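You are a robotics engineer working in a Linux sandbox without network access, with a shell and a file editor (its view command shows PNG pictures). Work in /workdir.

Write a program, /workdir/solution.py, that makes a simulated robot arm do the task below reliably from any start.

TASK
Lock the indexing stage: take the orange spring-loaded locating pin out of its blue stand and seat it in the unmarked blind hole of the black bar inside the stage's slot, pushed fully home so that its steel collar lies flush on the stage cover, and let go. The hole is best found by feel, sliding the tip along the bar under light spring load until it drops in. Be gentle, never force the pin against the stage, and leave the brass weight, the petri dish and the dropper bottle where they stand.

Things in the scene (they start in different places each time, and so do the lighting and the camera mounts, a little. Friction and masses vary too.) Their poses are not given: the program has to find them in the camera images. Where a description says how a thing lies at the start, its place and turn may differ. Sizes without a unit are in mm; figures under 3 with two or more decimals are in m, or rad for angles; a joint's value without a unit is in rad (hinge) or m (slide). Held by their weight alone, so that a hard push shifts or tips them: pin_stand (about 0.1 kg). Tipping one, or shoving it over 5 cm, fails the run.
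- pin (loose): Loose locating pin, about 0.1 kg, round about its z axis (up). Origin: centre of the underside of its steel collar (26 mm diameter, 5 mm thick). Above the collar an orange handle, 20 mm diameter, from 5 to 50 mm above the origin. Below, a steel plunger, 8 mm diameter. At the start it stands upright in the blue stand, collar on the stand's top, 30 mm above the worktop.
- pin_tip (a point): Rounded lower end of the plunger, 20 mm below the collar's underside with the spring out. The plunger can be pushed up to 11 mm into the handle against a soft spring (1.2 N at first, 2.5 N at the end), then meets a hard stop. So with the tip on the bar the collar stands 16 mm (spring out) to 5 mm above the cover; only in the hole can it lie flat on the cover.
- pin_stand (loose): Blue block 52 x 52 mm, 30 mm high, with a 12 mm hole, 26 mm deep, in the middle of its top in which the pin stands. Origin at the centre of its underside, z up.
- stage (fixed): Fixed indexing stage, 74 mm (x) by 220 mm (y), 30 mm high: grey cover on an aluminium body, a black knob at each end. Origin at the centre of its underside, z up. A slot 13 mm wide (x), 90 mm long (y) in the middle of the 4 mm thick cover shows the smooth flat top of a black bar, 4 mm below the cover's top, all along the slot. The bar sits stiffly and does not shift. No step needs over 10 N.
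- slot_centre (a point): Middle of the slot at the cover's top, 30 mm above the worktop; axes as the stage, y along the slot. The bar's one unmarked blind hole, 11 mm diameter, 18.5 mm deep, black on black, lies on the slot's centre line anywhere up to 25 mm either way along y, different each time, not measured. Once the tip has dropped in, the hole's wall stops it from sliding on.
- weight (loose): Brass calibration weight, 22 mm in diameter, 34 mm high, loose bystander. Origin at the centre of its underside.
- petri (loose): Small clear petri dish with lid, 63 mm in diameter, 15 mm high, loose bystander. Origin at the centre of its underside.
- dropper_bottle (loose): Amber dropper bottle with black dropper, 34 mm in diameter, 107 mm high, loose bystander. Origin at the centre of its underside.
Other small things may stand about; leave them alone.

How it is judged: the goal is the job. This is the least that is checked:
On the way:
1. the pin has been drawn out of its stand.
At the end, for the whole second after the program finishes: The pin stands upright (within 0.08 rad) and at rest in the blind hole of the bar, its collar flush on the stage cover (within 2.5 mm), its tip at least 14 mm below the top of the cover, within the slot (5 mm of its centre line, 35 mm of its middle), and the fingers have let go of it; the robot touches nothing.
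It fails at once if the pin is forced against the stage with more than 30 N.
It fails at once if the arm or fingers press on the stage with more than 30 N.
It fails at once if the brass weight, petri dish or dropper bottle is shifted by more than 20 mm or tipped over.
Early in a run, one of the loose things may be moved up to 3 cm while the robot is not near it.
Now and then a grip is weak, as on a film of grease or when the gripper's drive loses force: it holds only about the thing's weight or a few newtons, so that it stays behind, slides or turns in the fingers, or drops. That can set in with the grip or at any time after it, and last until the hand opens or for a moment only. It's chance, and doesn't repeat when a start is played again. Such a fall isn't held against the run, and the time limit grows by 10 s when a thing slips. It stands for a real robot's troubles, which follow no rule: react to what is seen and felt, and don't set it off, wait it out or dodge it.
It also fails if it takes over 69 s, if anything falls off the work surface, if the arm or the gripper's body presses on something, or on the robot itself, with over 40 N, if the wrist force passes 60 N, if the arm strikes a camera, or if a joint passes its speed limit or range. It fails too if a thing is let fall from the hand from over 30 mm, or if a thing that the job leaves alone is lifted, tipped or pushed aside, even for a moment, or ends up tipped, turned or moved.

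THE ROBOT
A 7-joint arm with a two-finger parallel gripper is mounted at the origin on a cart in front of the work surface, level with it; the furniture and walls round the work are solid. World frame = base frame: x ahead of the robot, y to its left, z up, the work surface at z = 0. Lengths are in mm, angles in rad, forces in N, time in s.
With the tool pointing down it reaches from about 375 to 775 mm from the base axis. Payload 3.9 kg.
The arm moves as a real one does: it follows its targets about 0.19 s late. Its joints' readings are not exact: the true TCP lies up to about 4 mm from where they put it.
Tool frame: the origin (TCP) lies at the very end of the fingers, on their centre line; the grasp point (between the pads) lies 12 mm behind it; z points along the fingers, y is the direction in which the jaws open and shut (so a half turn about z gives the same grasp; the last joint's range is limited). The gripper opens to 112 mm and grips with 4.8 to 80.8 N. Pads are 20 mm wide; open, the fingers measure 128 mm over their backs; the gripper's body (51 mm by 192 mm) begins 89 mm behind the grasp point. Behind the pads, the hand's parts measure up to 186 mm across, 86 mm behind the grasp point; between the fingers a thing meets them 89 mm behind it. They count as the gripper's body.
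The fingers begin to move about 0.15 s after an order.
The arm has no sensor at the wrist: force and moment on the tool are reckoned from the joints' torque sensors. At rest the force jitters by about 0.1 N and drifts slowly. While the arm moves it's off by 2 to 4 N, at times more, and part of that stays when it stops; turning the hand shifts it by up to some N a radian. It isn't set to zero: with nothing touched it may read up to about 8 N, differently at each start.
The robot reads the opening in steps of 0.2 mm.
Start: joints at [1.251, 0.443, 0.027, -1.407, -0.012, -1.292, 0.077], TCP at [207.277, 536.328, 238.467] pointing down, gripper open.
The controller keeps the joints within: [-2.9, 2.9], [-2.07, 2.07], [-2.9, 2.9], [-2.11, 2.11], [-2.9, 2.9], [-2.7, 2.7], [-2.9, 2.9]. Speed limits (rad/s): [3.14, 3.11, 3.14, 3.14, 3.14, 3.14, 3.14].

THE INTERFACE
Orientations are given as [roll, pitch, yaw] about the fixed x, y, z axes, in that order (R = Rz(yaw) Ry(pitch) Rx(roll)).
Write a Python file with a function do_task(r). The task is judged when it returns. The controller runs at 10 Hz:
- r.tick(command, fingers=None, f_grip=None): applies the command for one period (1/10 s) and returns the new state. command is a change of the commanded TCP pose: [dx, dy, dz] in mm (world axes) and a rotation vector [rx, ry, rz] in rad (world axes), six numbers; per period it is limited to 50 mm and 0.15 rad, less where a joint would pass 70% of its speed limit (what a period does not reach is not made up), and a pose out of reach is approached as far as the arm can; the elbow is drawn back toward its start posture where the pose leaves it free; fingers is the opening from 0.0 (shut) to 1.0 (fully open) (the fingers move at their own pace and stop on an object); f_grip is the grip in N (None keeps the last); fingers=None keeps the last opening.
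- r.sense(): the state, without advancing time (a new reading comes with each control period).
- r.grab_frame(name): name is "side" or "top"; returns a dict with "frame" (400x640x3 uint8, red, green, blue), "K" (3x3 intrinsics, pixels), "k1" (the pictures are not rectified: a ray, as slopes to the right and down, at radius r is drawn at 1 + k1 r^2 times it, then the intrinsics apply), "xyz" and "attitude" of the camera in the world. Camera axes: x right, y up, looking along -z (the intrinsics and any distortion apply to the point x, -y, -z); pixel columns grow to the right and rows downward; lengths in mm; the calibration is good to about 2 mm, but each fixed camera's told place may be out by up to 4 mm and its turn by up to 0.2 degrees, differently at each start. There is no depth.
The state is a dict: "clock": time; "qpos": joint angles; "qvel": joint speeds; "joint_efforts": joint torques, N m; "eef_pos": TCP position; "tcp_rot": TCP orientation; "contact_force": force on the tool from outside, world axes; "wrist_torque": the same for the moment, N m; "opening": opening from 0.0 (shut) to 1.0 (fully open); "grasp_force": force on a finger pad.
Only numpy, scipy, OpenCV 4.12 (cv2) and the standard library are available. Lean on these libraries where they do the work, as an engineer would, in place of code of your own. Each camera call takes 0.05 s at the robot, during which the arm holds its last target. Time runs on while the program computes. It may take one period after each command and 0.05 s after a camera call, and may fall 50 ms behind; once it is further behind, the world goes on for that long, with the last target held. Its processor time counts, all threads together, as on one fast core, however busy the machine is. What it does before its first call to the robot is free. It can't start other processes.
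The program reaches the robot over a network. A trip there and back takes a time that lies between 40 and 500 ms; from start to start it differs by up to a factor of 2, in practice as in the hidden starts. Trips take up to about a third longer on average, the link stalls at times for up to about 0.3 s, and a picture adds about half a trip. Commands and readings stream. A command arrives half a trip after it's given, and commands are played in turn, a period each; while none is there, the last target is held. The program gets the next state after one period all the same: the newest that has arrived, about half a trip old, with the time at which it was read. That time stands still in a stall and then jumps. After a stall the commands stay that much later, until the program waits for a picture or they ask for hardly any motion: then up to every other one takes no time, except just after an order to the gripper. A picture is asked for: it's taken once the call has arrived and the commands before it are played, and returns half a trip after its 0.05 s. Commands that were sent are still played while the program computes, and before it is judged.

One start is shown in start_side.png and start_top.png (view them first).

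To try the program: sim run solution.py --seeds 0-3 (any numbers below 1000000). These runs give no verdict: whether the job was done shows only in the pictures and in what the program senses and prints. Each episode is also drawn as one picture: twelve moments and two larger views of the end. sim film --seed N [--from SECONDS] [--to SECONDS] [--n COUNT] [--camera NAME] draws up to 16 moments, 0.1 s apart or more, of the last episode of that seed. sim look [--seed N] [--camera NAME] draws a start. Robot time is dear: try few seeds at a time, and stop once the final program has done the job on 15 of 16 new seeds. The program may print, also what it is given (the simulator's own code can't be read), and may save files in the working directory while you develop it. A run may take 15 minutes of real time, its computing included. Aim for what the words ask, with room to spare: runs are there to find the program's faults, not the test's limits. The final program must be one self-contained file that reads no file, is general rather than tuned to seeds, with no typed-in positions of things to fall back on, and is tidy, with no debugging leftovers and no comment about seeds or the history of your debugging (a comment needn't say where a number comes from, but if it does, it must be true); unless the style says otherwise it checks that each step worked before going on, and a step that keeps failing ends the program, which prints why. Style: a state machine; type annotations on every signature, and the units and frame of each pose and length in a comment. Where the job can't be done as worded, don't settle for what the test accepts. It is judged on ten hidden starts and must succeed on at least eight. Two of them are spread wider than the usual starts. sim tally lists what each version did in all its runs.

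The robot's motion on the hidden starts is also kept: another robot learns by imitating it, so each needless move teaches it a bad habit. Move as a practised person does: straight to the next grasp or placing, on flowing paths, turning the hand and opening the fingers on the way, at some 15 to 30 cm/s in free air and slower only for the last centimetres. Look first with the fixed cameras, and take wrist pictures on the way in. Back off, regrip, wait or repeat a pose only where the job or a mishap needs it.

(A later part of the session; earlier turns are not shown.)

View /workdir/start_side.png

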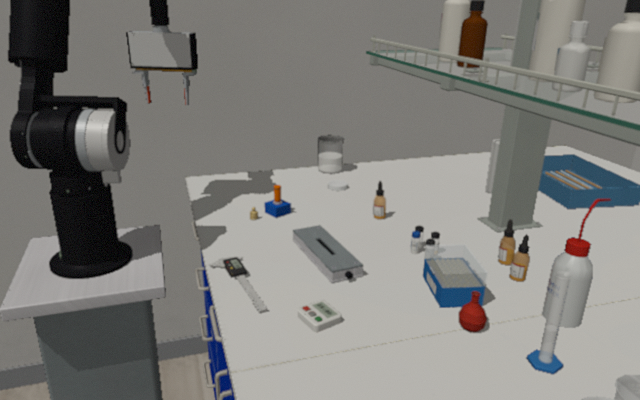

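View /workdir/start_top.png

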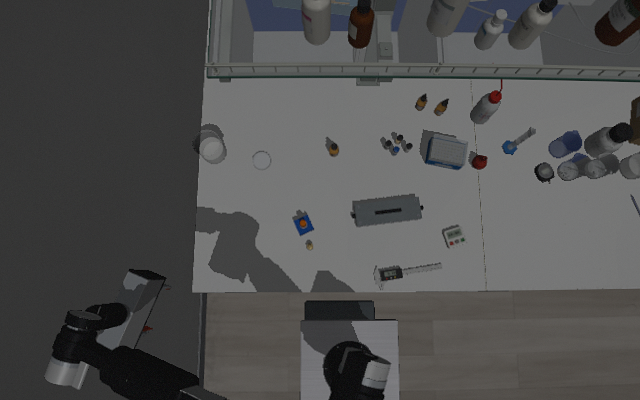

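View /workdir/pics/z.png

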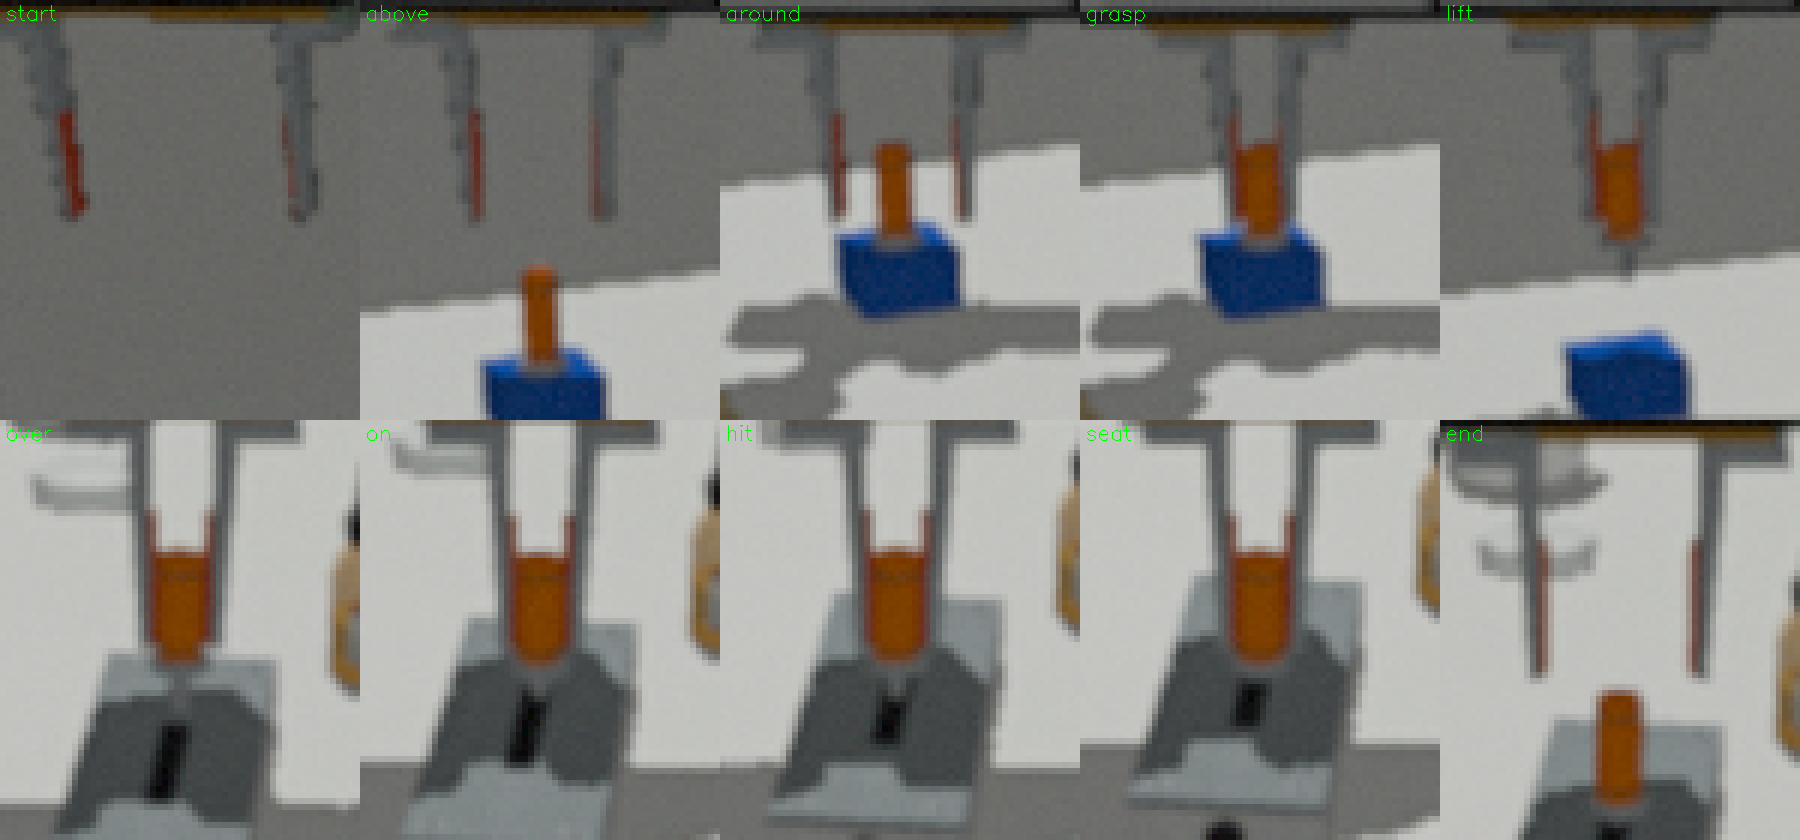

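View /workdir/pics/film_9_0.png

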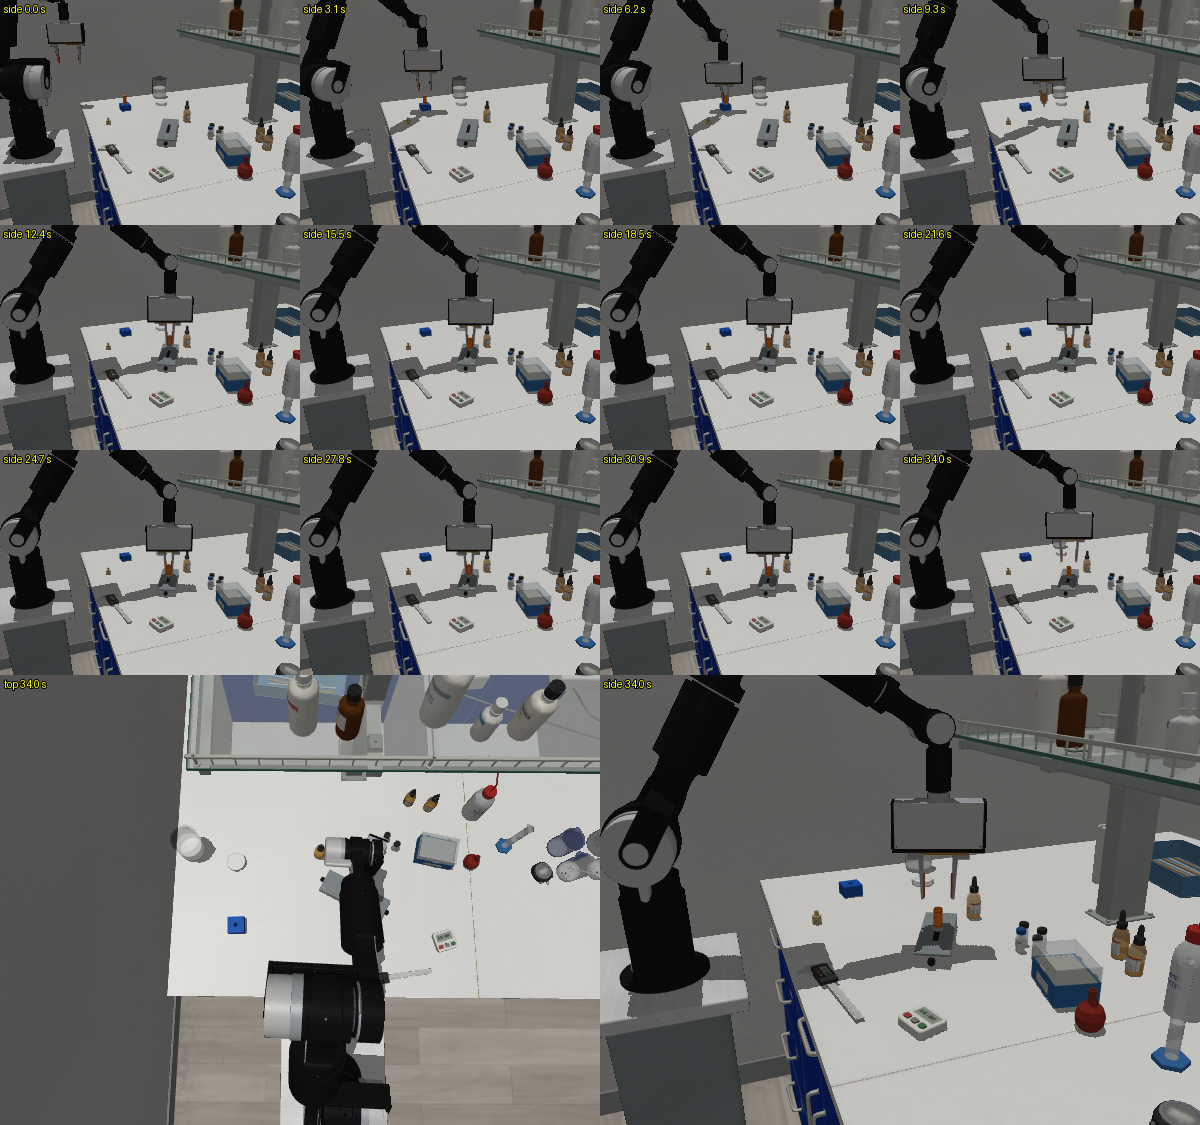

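```bash
cd /workdir; for s in $(seq 10 29); do sim look --seed $s --camera side >/dev/null; done; ls pics; python3 -c "
import cv2,glob,numpy as np
L=[cv2.imread(f) for s in range(10,30) for f in glob.glob(f'pics/look_{s}*.png')]
print(L[0].shape)
k=L[0].shape[0]/400
L=[cv2.resize(a[int(120*k):int(340*k),int(170*k):int(490*k)],(480,330)) for a in L]
cv2.imwrite('pics/z.png',np.vstack([np.hstack(L[i:i+4]) for i in range(0,20,4)]))"
python3 - <<'E'
import pickle,numpy as np
np.set_printoptions(precision=1,suppress=True,linewidth=200)
log,*_=pickle.load(open("/workdir/data/probe.pkl","rb"))
q0=[s for t,c,s in log if t=="back"][0]["qpos"]
for t,c,s in log[::3]:
    if s["clock"]>23.5: print(t,(s["qpos"]-q0)*1000,s["wrist_torque"]*10)
E
```

View /workdir/pics/z.png

```text
film_9_0.png
look_1.png
look_10.png
look_11.png
look_12.png
look_13.png
look_14.png
look_15.png
look_16.png
look_17.png
look_18.png
look_19.png
look_2.png
look_20.png
look_21.png
look_3.png
look_4.png
look_5.png
look_6.png
look_7.png
look_8.png
look_9.png
mS.png
mT.png
z.png
(400, 640, 3)
slide [11.3  5.9  0.2  9.8 -8.1 -9.2 17.2] [ 1.1 -2.8 -0.7]
slide [ 8.1  4.5  0.2  7.3 -6.7 -7.9 13.4] [ 2.1 -4.8 -0.9]
slide [ 5.4  3.  -0.1  5.  -4.3 -5.4  9.2] [ 13.3 -11.4  -1. ]
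slide [ 3.7  2.1 -0.1  3.4 -2.8 -3.7  6.3] [ 21.  -12.4  -1.1]
w [ 1.2  0.7 -0.   1.1 -1.  -1.3  2.3] [ 28.2 -15.5  -0.9]
back [0. 0. 0. 0. 0. 0. 0.] [ 30.9 -17.2  -1.1]
back [ 0.  0.  0.  0. -0.  0.  0.] [ 30.9 -17.2  -0.9]
back [ 0.1  0.   0.   0.  -0.   0.   0.1] [ 30.8 -17.2  -1. ]
back [ 0.  -0.   0.  -0.  -0.  -0.   2.8] [ 30.1 -16.7  -0.8]
back [ 0.1 -0.  -0.  -0.   0.   0.   6.2] [ 29.5 -16.7  -0.7]
w [ 0.9 -0.  -0.1  0.5 -0.1 -0.1  8.5] [ 24.  -13.9  -0.9]
w [ 1.2  0.  -0.1  0.7 -0.1 -0.2  9.2] [ 21.7 -12.8  -0.9]
seat [ 1.3 -0.  -0.1  0.7 -0.1 -0.2  9.3] [ 21.6 -12.4  -1. ]
seat [ 1.3  0.  -0.1  0.7 -0.1 -0.2  9.4] [ 21.6 -12.3  -0.8]
seat [ 1.3  0.  -0.1  0.7 -0.1  0.4  9.3] [22.1 -9.2 -0.8]
seat [ 1.3  2.3 -0.1  0.7 -0.1  3.5  9.3] [24.6 -6.9 -1.4]
seat [ 1.3  4.4 -0.1  0.7 -0.1  5.9  9.3] [26.  -3.4 -1.3]
seat [ 1.3  7.8 -0.1 -0.1 -0.   9.9  9.3] [27.  -1.7 -0.7]
seat [ 1.3 11.1 -0.  -1.6 -0.  14.9  9.3] [29.9 -1.5 -0.7]
w [ 1.7 14.3 -0.1 -2.9 -0.1 19.4  9.3] [31.8  1.1 -0.9]
open [ 2.2 14.7 -0.1 -2.9 -0.1 20.2  9.3] [31.5  5.3 -1. ]
open [ 2.  17.7 -3.1 -3.7 -0.7 24.8  9.8] [ 1.3 -3.7 -1.1]
open [ 6.1 25.7 -3.2 -3.8 -4.  24.8 11.3] [ 1.8 -5.6 -1.4]
up [ 8.2 26.9 -3.2 -3.8 -4.7 25.6 11.7] [ 1.8 -4.3 -1.1]
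up [ 8.4 26.7 -3.2 -3.9 -4.9 21.5 11.8] [ 1.8 -4.2 -1. ]
Traceback (most recent call last):
  File "<string>", line 7, in <module>
    cv2.imwrite('pics/z.png',np.vstack([np.hstack(L[i:i+4]) for i in range(0,20,4)]))
                                        ~~~~~~~~~^^^^^^^^^^
ValueError: need at least one array to concatenate
```

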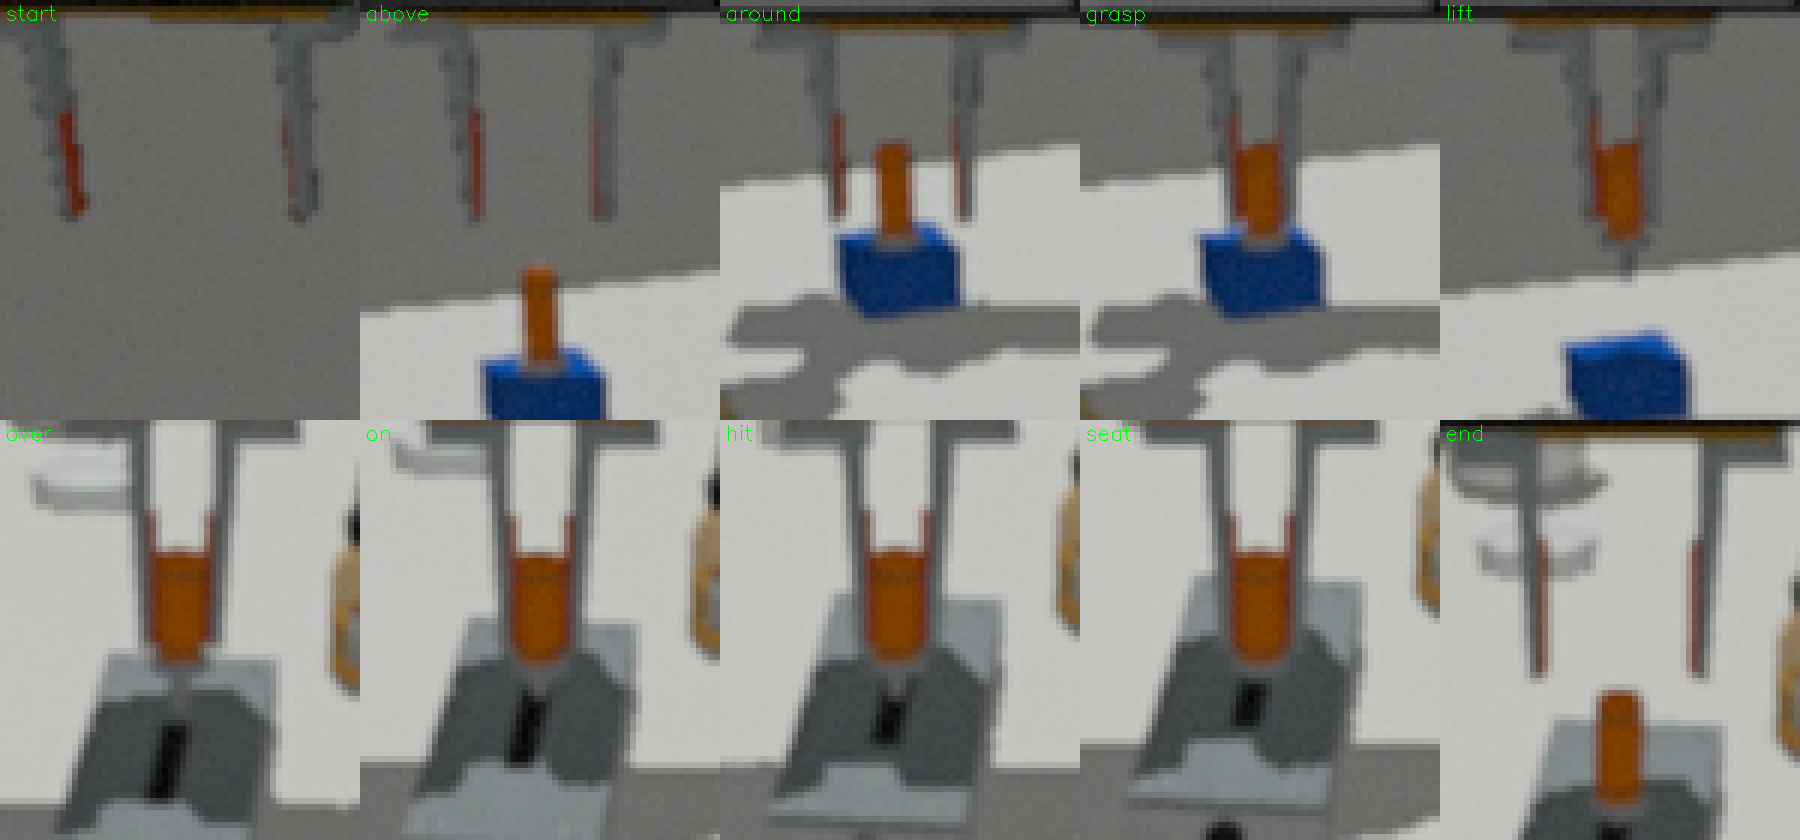

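```bash
cd /workdir; python3 -c "
import cv2,glob,numpy as np
L=[cv2.imread(f'pics/look_{s}.png') for s in range(2,22)]
L=[cv2.resize(a[120:340,170:490],(480,330)) for a in L]
cv2.imwrite('pics/z.png',np.vstack([np.hstack(L[i:i+4]) for i in range(0,20,4)]))"
```

View /workdir/pics/z.png

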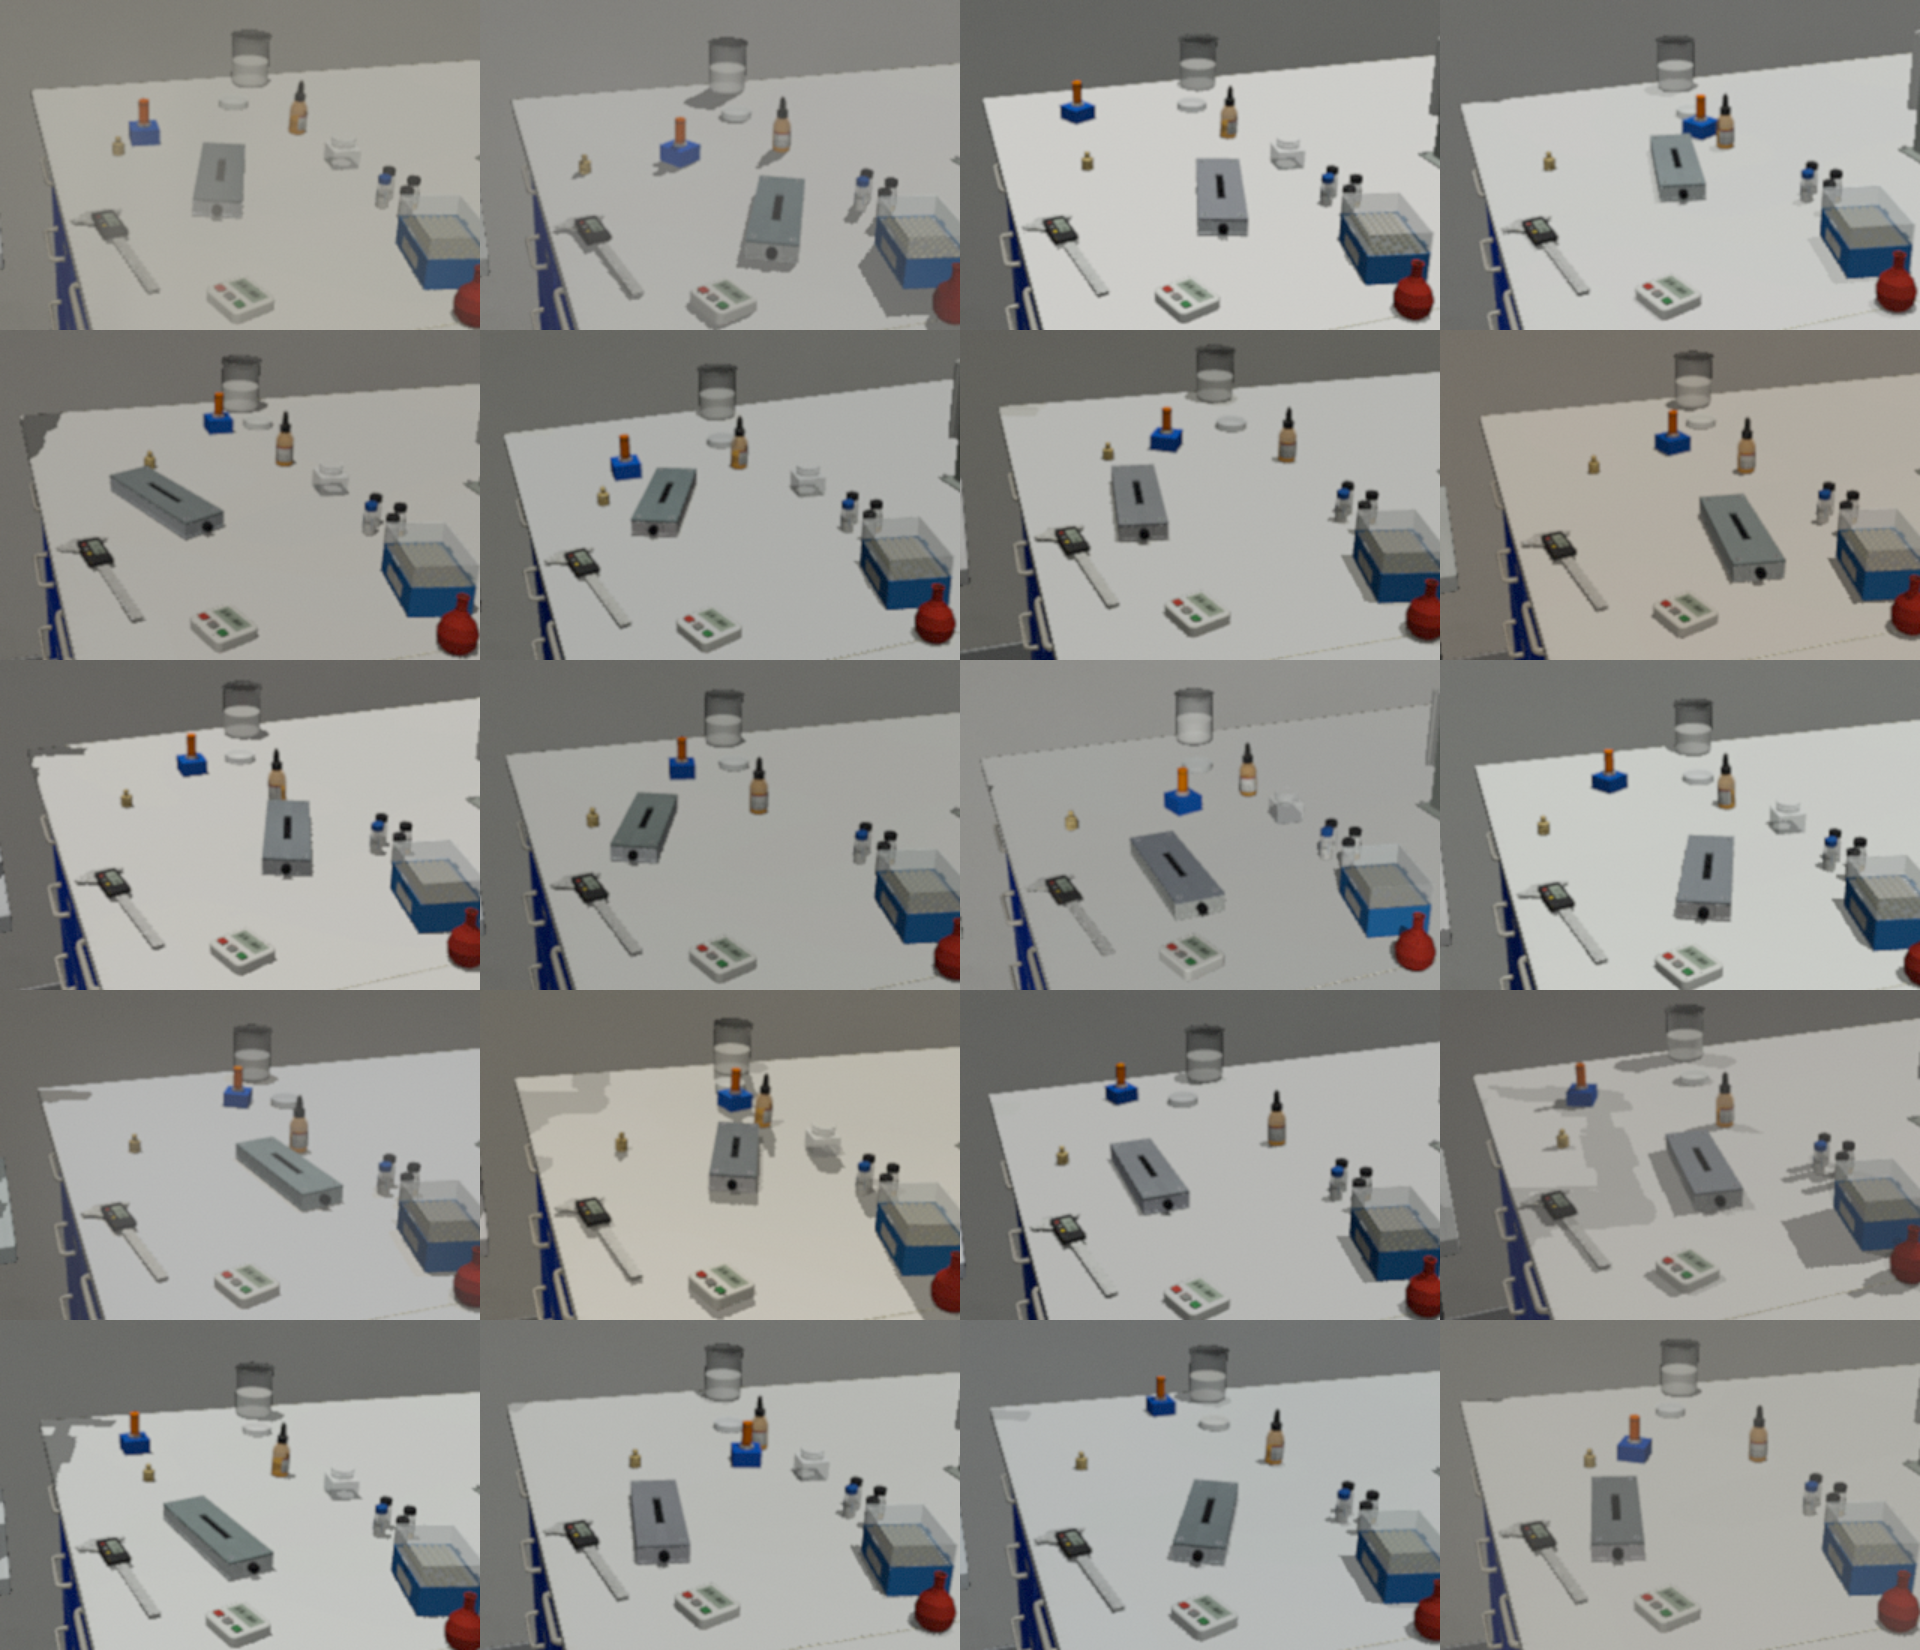

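```bash
cd /workdir; cat > solution.py <<'E'
"""Lock the indexing stage: take the pin from its stand and seat it by feel.

Lengths are in mm, angles in rad, forces in N and times in s. Points and directions
are in the world (base) frame unless a comment names another one.
"""
from __future__ import annotations

from enum import Enum, auto
from typing import Any, Iterator

import cv2
import numpy as np
from scipy.interpolate import BSpline
from scipy.optimize import least_squares
from scipy.spatial.transform import Rotation
from scipy.special import ndtr

cv2.setNumThreads(1)
Array = np.ndarray

UP = np.array([0.0, 0.0, 1.0])
PERIOD = 0.1
STROKE = 112.0
DECK = 30.0
SLOT_SIZE = (13.0, 90.0)
COVER_SIZE = (74.0, 220.0)
SLOT_LEVEL = 28.0
STAND_SIZE = (52.0, 52.0)
GRIP_HEIGHT = 18.0
GRIP_FORCE = 60.0
OPEN_GAP = 56.0
MAP_STEP = 2.0
MAP_XY = np.dstack(np.meshgrid(np.arange(300.0, 830.0, MAP_STEP), np.arange(-450.0, 580.0, MAP_STEP)))


class Failure(Exception):
    """A step cannot be completed."""


class PinLost(Exception):
    """The fingers have shut on nothing."""


def heading(yaw: float) -> Array:
    return np.array([np.cos(yaw), np.sin(yaw), 0.0])


def at_height(point: Array, z: float) -> Array:
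    return np.array([point[0], point[1], z])


def hand_down(yaw: float) -> Rotation:
    return Rotation.from_euler("xyz", [np.pi, 0.0, yaw])


class View:
    def __init__(self, shot: dict[str, Any]) -> None:
        self.image = np.asarray(shot["frame"], np.float32)
        self.matrix = np.asarray(shot["K"], float)
        self.k1 = float(shot["k1"])
        self.origin = np.array(shot["xyz"], float)
        self.axes = Rotation.from_euler("xyz", shot["attitude"]).as_matrix() * [1, -1, -1]
        self.grey = self.image.mean(axis=2)
        self.warmth = self.image[..., 0] - self.image[..., 2]

    def project(self, points: Array) -> Array:
        local = (points - self.origin) @ self.axes
        slopes = local[..., :2] / local[..., 2:]
        slopes *= 1 + self.k1 * (slopes ** 2).sum(axis=-1, keepdims=True)
        return slopes * np.diag(self.matrix)[:2] + self.matrix[:2, 2]

    def on_plane(self, pixels: Array, point: Array, normal: Array = UP) -> Array:
        slopes = cv2.undistortPoints(np.array(pixels, float).reshape(-1, 1, 2), self.matrix,
                                     np.array([self.k1, 0.0, 0.0, 0.0]))
        rays = cv2.convertPointsToHomogeneous(slopes)[:, 0] @ self.axes.T
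        return self.origin + rays * ((point - self.origin) @ normal / (rays @ normal))[:, None]

    def window(self, point: Array, reach: int) -> Array:
        u, v = np.rint(self.project(point)).astype(int)
        rows, cols = self.grey.shape
        return np.mgrid[max(u - reach, 0):min(u + reach + 1, cols),
                        max(v - reach, 0):min(v + reach + 1, rows)].reshape(2, -1).T

    def plan(self, channel: Array, z: float) -> Array:
        points = np.dstack([MAP_XY, np.full(MAP_XY.shape[:2], z)])
        return cv2.remap(channel, self.project(points).astype(np.float32), None, cv2.INTER_LINEAR)


def rectangles(mask: Array, z: float) -> Iterator[tuple[Array, Array, float]]:
    for contour in cv2.findContours(mask.astype(np.uint8), cv2.RETR_LIST, cv2.CHAIN_APPROX_SIMPLE)[0]:
        centre, size, degrees = cv2.minAreaRect(contour)
        yaw = np.radians(degrees - 90 * (size[0] > size[1]))
        yield at_height(MAP_XY[0, 0] + MAP_STEP * np.array(centre), z), MAP_STEP * np.sort(size), yaw


def fit_rectangle(view: View, channel: Array, centre: Array, yaw: float, size: tuple[float, float],
                  margin: float) -> tuple[Array, float, float]:
    half = np.array(size) / 2
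    pixels = view.window(centre, 45)
    points = view.on_plane(pixels, centre)[:, :2] - centre[:2]

    def local(pose: Array) -> Array:
        return (points - pose[:2]) @ Rotation.from_euler("z", pose[2]).as_matrix()[:2, :2]

    near = np.abs((np.abs(local(np.array([0.0, 0.0, yaw]))) - half).max(axis=1)) < margin
    points, values = points[near], channel[pixels[near, 1], pixels[near, 0]].astype(float)

    def misfit(pose: Array) -> Array:
        xy = local(pose)
        inside = (ndtr((xy + half) / pose[3:]) - ndtr((xy - half) / pose[3:])).prod(axis=1)
        basis = np.column_stack([inside, np.ones(len(xy))])
        return basis @ np.linalg.lstsq(basis, values, rcond=None)[0] - values

    fit = least_squares(misfit, [0.0, 0.0, yaw, 2.5, 2.5], x_scale=[1, 1, 0.02, 1, 1], ftol=1e-4, max_nfev=15)
    return centre + at_height(fit.x, 0.0), fit.x[2], 1 - fit.fun.var() / values.var()


def find_slot(top: View) -> tuple[Array, float]:
    grey = top.plan(top.grey, SLOT_LEVEL)
    around = cv2.morphologyEx(grey, cv2.MORPH_CLOSE, cv2.getStructuringElement(cv2.MORPH_ELLIPSE, (13, 13)))
    found = [box for ratio in (0.55, 0.7, 0.8, 0.88, 0.93) for box in rectangles(grey < ratio * around, SLOT_LEVEL)]
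    found.sort(key=lambda box: np.abs(box[1] - SLOT_SIZE) @ [2, 1])
    for centre, _, yaw in found[:5]:
        centre, yaw, quality = fit_rectangle(top, top.grey, centre, yaw, SLOT_SIZE, 20.0)
        if quality > 0.7:
            _, cover_yaw, cq = fit_rectangle(top, top.grey, at_height(centre, DECK), yaw, COVER_SIZE, 10.0)
            print("DBG slot", centre, yaw, cover_yaw, quality, cq)
            if cq > 0.6 and abs(cover_yaw - yaw) < 0.04:
                yaw += 0.7 * (cover_yaw - yaw)
            return centre, yaw
    raise Failure("the stage's slot is not in the top picture")


def find_stand(top: View) -> Array:
    warmth = top.plan(top.warmth, DECK)
    blue = np.median(warmth) - warmth
    found = [box for level in (15, 30, 50, 75) for box in rectangles(blue > level, DECK)]
    found.sort(key=lambda box: np.abs(box[1] - STAND_SIZE).sum())
    for centre, _, yaw in found[:5]:
        centre, _, quality = fit_rectangle(top, top.warmth, centre, yaw, STAND_SIZE, 6.0)
        print("DBG stand", centre, quality)
        if quality > 0.6:
            return centre
    raise Failure("the blue stand is not in the top picture")


def stand_shift(before: View, after: View, stand: Array) -> Array:
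    pixel = before.project(stand)
    patch = cv2.getRectSubPix(before.warmth, (25, 37), tuple(np.rint(pixel)))
    region = cv2.getRectSubPix(after.warmth, (25 + 32, 37 + 16), tuple(np.rint(pixel)))
    score = cv2.matchTemplate(region, patch, cv2.TM_CCOEFF_NORMED)
    score = cv2.resize(score, None, fx=9, fy=9, interpolation=cv2.INTER_LANCZOS4)
    _, best, _, peak = cv2.minMaxLoc(score)
    moved = (np.array(peak) - (np.array(score.shape[::-1]) - 1) / 2) / 9
    print("DBG shift", moved, best)
    if np.abs(moved).max() < 0.4:
        return np.zeros(3)
    return before.on_plane(pixel + moved, stand)[0] - stand


class Arm:
    def __init__(self, robot: Any) -> None:
        self.robot = robot
        self.state = robot.sense()
        self.target = self.position
        self.turn = Rotation.from_euler("xyz", self.state["tcp_rot"])
        self.fingers = STROKE
        self.holding = False
        self.forces = [np.array(self.state["contact_force"])]

    @property
    def position(self) -> Array:
        return np.array(self.state["eef_pos"], float)

    @property
    def gap(self) -> float:
        return self.state["opening"] * STROKE

    def step(self, target: Array, turn: Rotation | None = None) -> None:
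        turn = self.turn if turn is None else turn
        command = np.concatenate([target - self.target, (turn * self.turn.inv()).as_rotvec()])
        self.target, self.turn = np.array(target), turn
        self.state = self.robot.tick(command, fingers=self.fingers / STROKE, f_grip=GRIP_FORCE)
        self.forces.append(np.array(self.state["contact_force"]))
        if self.holding and self.gap < 12.0:
            self.holding = False
            raise PinLost

    def travel(self, points: list[Array], turn: Rotation | None = None, speed: float = 280.0,
               end_speed: float = 0.0) -> None:
        corners = np.array([self.target, *points])
        degree = min(2, len(points))
        knots = np.pad(np.linspace(0, 1, len(corners) - degree + 1), degree, mode="edge")
        curve = BSpline(knots, corners, degree)
        share = np.linspace(0, 1, 200)
        gaps = np.linalg.norm(np.diff(curve(share), axis=0), axis=1) + 1e-6
        run = np.r_[0.0, np.cumsum(gaps)]
        pace = np.minimum(speed, np.sqrt(np.minimum(2 * 600 * run, end_speed ** 2 + 2 * 400 * (run[-1] - run))))
        times = np.r_[0.0, np.cumsum(2 * gaps / (pace[1:] + pace[:-1]))]
        start = self.turn
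        swing = np.zeros(3) if turn is None else (turn * start.inv()).as_rotvec()
        ticks = int(np.ceil(max(times[-1], np.linalg.norm(swing) / 0.9) / PERIOD))
        for done in np.arange(1, ticks + 1) / ticks:
            self.step(curve(np.interp(done * times[-1], times, share)),
                      Rotation.from_rotvec(swing * done ** 2 * (3 - 2 * done)) * start)

    def arrive(self, tolerance: float, ticks: int = 10) -> None:
        for _ in range(ticks):
            if np.linalg.norm(self.position - self.target) < tolerance:
                return
            self.step(self.target)

    def feel(self, goal: Array, direction: Array, speed: float, threshold: float) -> float:
        rest = np.median(self.forces[-5:], axis=0)
        waited = 0
        while waited < 12:
            remaining = goal - self.target
            distance = np.linalg.norm(remaining)
            lead = (self.target - self.position) @ direction
            advance = np.clip(min(speed * PERIOD, 3.5 + 0.35 * speed - lead), 0.0, distance)
            if distance < 0.01 and lead < 0.5:
                break
            waited = waited + 1 if advance < 0.05 else 0
            self.step(self.target + remaining * advance / max(distance, 1e-9))
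            resistance = (rest - self.forces[-1]) @ direction
            if resistance > threshold:
                return resistance
        return 0.0

    def grip(self) -> bool:
        self.fingers = 0.0
        for _ in range(15):
            before, then = self.gap, self.state["clock"]
            self.step(self.target)
            still = self.state["clock"] > then and abs(before - self.gap) < 0.5
            if self.gap < 28.0 and (still or self.state["grasp_force"] > 0.8 * GRIP_FORCE):
                break
        self.holding = 15.0 < self.gap < 28.0
        return self.holding

    def release(self) -> None:
        self.holding, self.fingers = False, OPEN_GAP
        for _ in range(20):
            self.step(self.target)
            if self.gap > 30.0:
                return
        raise Failure("the fingers do not open")


class State(Enum):
    SURVEY = auto()
    APPROACH = auto()
    GRASP = auto()
    CARRY = auto()
    ENTER = auto()
    SLIDE = auto()
    SEAT = auto()
    RELEASE = auto()
    DONE = auto()


class Job:
    def __init__(self, robot: Any) -> None:
        self.robot = robot
        self.arm = Arm(robot)

    def look(self, name: str) -> View:
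        return View(self.robot.grab_frame(name))

    def survey(self) -> State:
        self.top, self.side = self.look("top"), self.look("side")
        self.slot, self.yaw = find_slot(self.top)
        self.stand = find_stand(self.top)
        seen, y2, quality = fit_rectangle(self.side, self.side.grey, self.slot, self.yaw, SLOT_SIZE, 18.0)
        sideways = np.cross(self.slot - self.side.origin, UP)
        sideways /= np.linalg.norm(sideways)
        shift = sideways * ((seen - self.slot) @ sideways) / 2
        print("DBG side", seen - self.slot, y2, quality, shift)
        self.slot += shift
        self.stand += shift
        self.side.origin += self.slot - seen
        self.across = heading(self.yaw)
        self.along = np.cross(UP, self.across)
        self.along *= np.sign((self.slot - self.stand) @ self.along)
        return State.APPROACH

    def approach(self) -> State:
        arm = self.arm
        arm.fingers = OPEN_GAP
        arm.travel([at_height(self.stand, 190.0), at_height(self.stand, 115.0)], hand_down(self.yaw), end_speed=60.0)
        self.stand += stand_shift(self.side, self.look("side"), self.stand)
        return State.GRASP

    def grasp(self) -> State:
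        arm = self.arm
        arm.travel([at_height(self.stand, 105.0), at_height(self.stand, 90.0), self.stand + GRIP_HEIGHT * UP], speed=150.0)
        arm.arrive(12.0)
        if not arm.grip():
            raise Failure("miss")
        self.hold = arm.position - self.stand
        print("DBG hold", self.hold)
        return State.CARRY

    def carry(self) -> State:
        arm = self.arm
        entry = self.slot + self.hold - 30.0 * self.along - 1.5 * self.across
        arm.travel([arm.target + 20 * UP, arm.target + 65 * UP, entry + 70 * UP, entry + 45 * UP, entry + 20 * UP], end_speed=20.0)
        self.look("side")
        arm.arrive(6.0)
        return State.ENTER

    def enter(self) -> State:
        arm = self.arm
        home = self.slot + self.hold
        if arm.feel(at_height(arm.target, home[2] + 9.0), -UP, 20.0, 6.0):
            print("DBG early contact")
        force = arm.feel(arm.target + 12.0 * self.across, self.across, 6.0, 3.5)
        wall = (arm.position - home) @ self.across - 0.15 * force
        print("DBG wall", wall - 2.5, force)
        arm.step(arm.target + self.across * (wall - 2.5 - (arm.target - home) @ self.across))
        arm.arrive(1.2, 12)
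        return State.SLIDE

    def slide(self) -> State:
        arm = self.arm
        if not arm.feel(arm.target + 68.0 * self.along, self.along, 11.0, 4.5):
            raise Failure("no hole")
        print("DBG hole", (arm.position - self.slot - self.hold) @ self.along)
        arm.step(arm.target + self.along * ((arm.position - arm.target) @ self.along - 2.0))
        arm.arrive(1.2, 6)
        return State.SEAT

    def seat(self) -> State:
        arm = self.arm
        home = self.slot + self.hold
        force = arm.feel(at_height(arm.target, home[2] - 8.0), -UP, 12.0, 5.0)
        print("DBG seat", arm.position[2] - home[2], force)
        arm.step(at_height(arm.target, arm.position[2]))
        return State.RELEASE

    def release(self) -> State:
        arm = self.arm
        arm.release()
        arm.travel([arm.target + 75 * UP])
        arm.arrive(10.0)
        self.look("side")
        return State.DONE

    def run(self) -> None:
        state = State.SURVEY
        while state is not State.DONE:
            self.state = state
            state = getattr(self, state.name.lower())()


def do_task(r: Any) -> None:
    try:
        Job(r).run()
    except Failure as reason:
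        print(f"Stopped: {reason}")
E
cat > harness.txt <<'E'

import pickle
_do=do_task; _init=Job.__init__; J={}
def _i(self,r): J["j"]=self; _init(self,r)
Job.__init__=_i
class Proxy:
    def __init__(s,r): s.r=r; s.log=[]; s.pics=[]
    def sense(s): return s.r.sense()
    def grab_frame(s,n):
        d=s.r.grab_frame(n); s.pics.append((J["j"].state.name,n,d,s.r.sense())); return d
    def tick(s,c,**k):
        j=J["j"]
        if "inject" in globals(): inject(j,k)
        st=s.r.tick(c,**k); s.log.append((j.state.name,j.arm.target.copy(),st)); return st
def do_task(r):
    np.set_printoptions(precision=2,suppress=True)
    p=Proxy(r)
    try: _do(p)
    finally:
        j=J["j"]; n="data/r%d.pkl"%int(p.pics[0][2]["xyz"][0]*1000); print(n,"min grip",min([s["grasp_force"] for t,c,s in p.log if t in("CARRY","ENTER","CENTRE","SLIDE","SEAT")]+[99]))
        pickle.dump((p.log,p.pics,{k:v for k,v in vars(j).items() if isinstance(v,(float,np.ndarray))}),open(n,"wb"))
E
cat > pl.py <<'E'
import pickle,sys,numpy as np
np.set_printoptions(linewidth=200,formatter={"float":lambda x:"%.1f"%x})
log,pics,j=pickle.load(open(f"data/r{sys.argv[1]}.pkl","rb"))
R=np.c_[j["across"],j["along"],[0,0,1]]; o=j["slot"]+j["hold"]
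for t,c,s in log:
    if t in sys.argv[2:]: print("%s %.2f"%(t[:3],s["clock"]),(c-o)@R,(s["eef_pos"]-o)@R,s["contact_force"]@R,"%.1f %.0f"%(s["opening"]*112,s["grasp_force"]))
E
sed -i 's/^        self.across = heading(self.yaw)/        self.slot[2] = DECK\n&/' solution.py
cat solution.py harness.txt > dev.py; sim run dev.py --seeds 1-4
```

```text
seed 1: ran (18.58 s, 0.08 s of it while the program computed)
  peaks (forces smoothed over 0.04 s; joint_speed as a share of its limit): {'wrist_N': 48.0, 'joint_speed': 0.2}
  printed:
    DBG slot [421.7   -1.27  28.  ] 0.45034974189877996 0.45041642117375097 0.972550362185707 0.6909054561274053
    DBG stand [417.75 396.71  30.  ] 0.8808867834824852
    DBG side [ 5.24 -7.16  0.  ] 0.43746547358654764 0.9609924629086416 [ 3.3  -0.81  0.  ]
    DBG shift [-0.11  0.44] 0.9821593165397644
    DBG hold [-0.06  0.3  17.62]
    DBG wall -2.481586473044141 4.1404561300836775
    DBG hole 14.030979236064951
    DBG seat -0.505680688936657 28.959104495917032
    data/r299787.pkl min grip 59.99722167925938
seed 2: ran (17.48 s, 0.08 s of it while the program computed)
  peaks (forces smoothed over 0.04 s; joint_speed as a share of its limit): {'wrist_N': 26.04, 'joint_speed': 0.21}
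  printed:
    DBG slot [581.34 -78.98  28.  ] -0.4096166950692466 -0.40892634277542034 0.9728846927133397 0.5310913003697013
    DBG stand [464.45 303.97  30.  ] 0.8913148104010337
    DBG side [-0.93 10.42  0.  ] -0.4098933358937997 0.9640979568601207 [-2.22  0.91 -0.  ]
    DBG shift [0.   0.11] 0.9926701784133911
    DBG hold [-0.58 -0.47 15.88]
    DBG wall 1.7097342200971273 3.7085618952304853
    DBG hole -4.369025077147796
    DBG seat 0.014827074069081903 14.152322527149886
    data/r284306.pkl min grip 59.9859286121648
seed 3: ran (18.87 s, 0.09 s of it while the program computed)
  peaks (forces smoothed over 0.04 s; joint_speed as a share of its limit): {'wrist_N': 38.64, 'joint_speed': 0.15}
  printed:
    DBG slot [517.06 -21.78  28.  ] 0.08228330222022213 0.08278154450764898 0.9690907339841001 0.5782641983791378
    DBG stand [551.93 208.98  30.  ] 0.8333278315517467
    DBG side [ 0.3  -0.54  0.  ] 0.0767276989429283 0.9468385004075903 [ 0.22 -0.08  0.  ]
    DBG shift [-0.11  0.78] 0.9557616710662842
    DBG hold [-0.36  0.23 16.62]
    DBG wall -2.4014455674357027 4.15356736719792
    DBG hole 16.66291935012881
    DBG seat -0.1356171798258501 17.689841762203116
    data/r299789.pkl min grip 59.99676318020647
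seed 4: ran (16.49 s, 0.07 s of it while the program computed)
  peaks (forces smoothed over 0.04 s; joint_speed as a share of its limit): {'wrist_N': 12.88, 'joint_speed': 0.17}
  printed:
    DBG slot [584.22  17.63  28.  ] -0.4247816499484575 -0.4245816788177024 0.9716923591031462 0.35766387111042763
    DBG stand [456.74 212.1   30.  ] 0.9811571433408577
    DBG side [ 3.6  -0.35  0.  ] -0.41568181042707264 0.9814425036880997 [ 1.62 -0.64  0.  ]
    DBG shift [0.   0.33] 0.9363089799880981
    DBG hold [-0.83 -0.3  16.55]
    DBG wall 1.1537443517653148 3.509228001668866
    DBG hole -7.551427127391527
    DBG seat -0.15720145349195036 10.728896110451563
    data/r301567.pkl min grip 59.988611107908305
seed 1 drawn, picture: /workdir/pics/film_13_1.png
seed 2 drawn, picture: /workdir/pics/film_13_2.png
seed 3 drawn, picture: /workdir/pics/film_13_3.png
seed 4 drawn, picture: /workdir/pics/film_13_4.png
4 run
```

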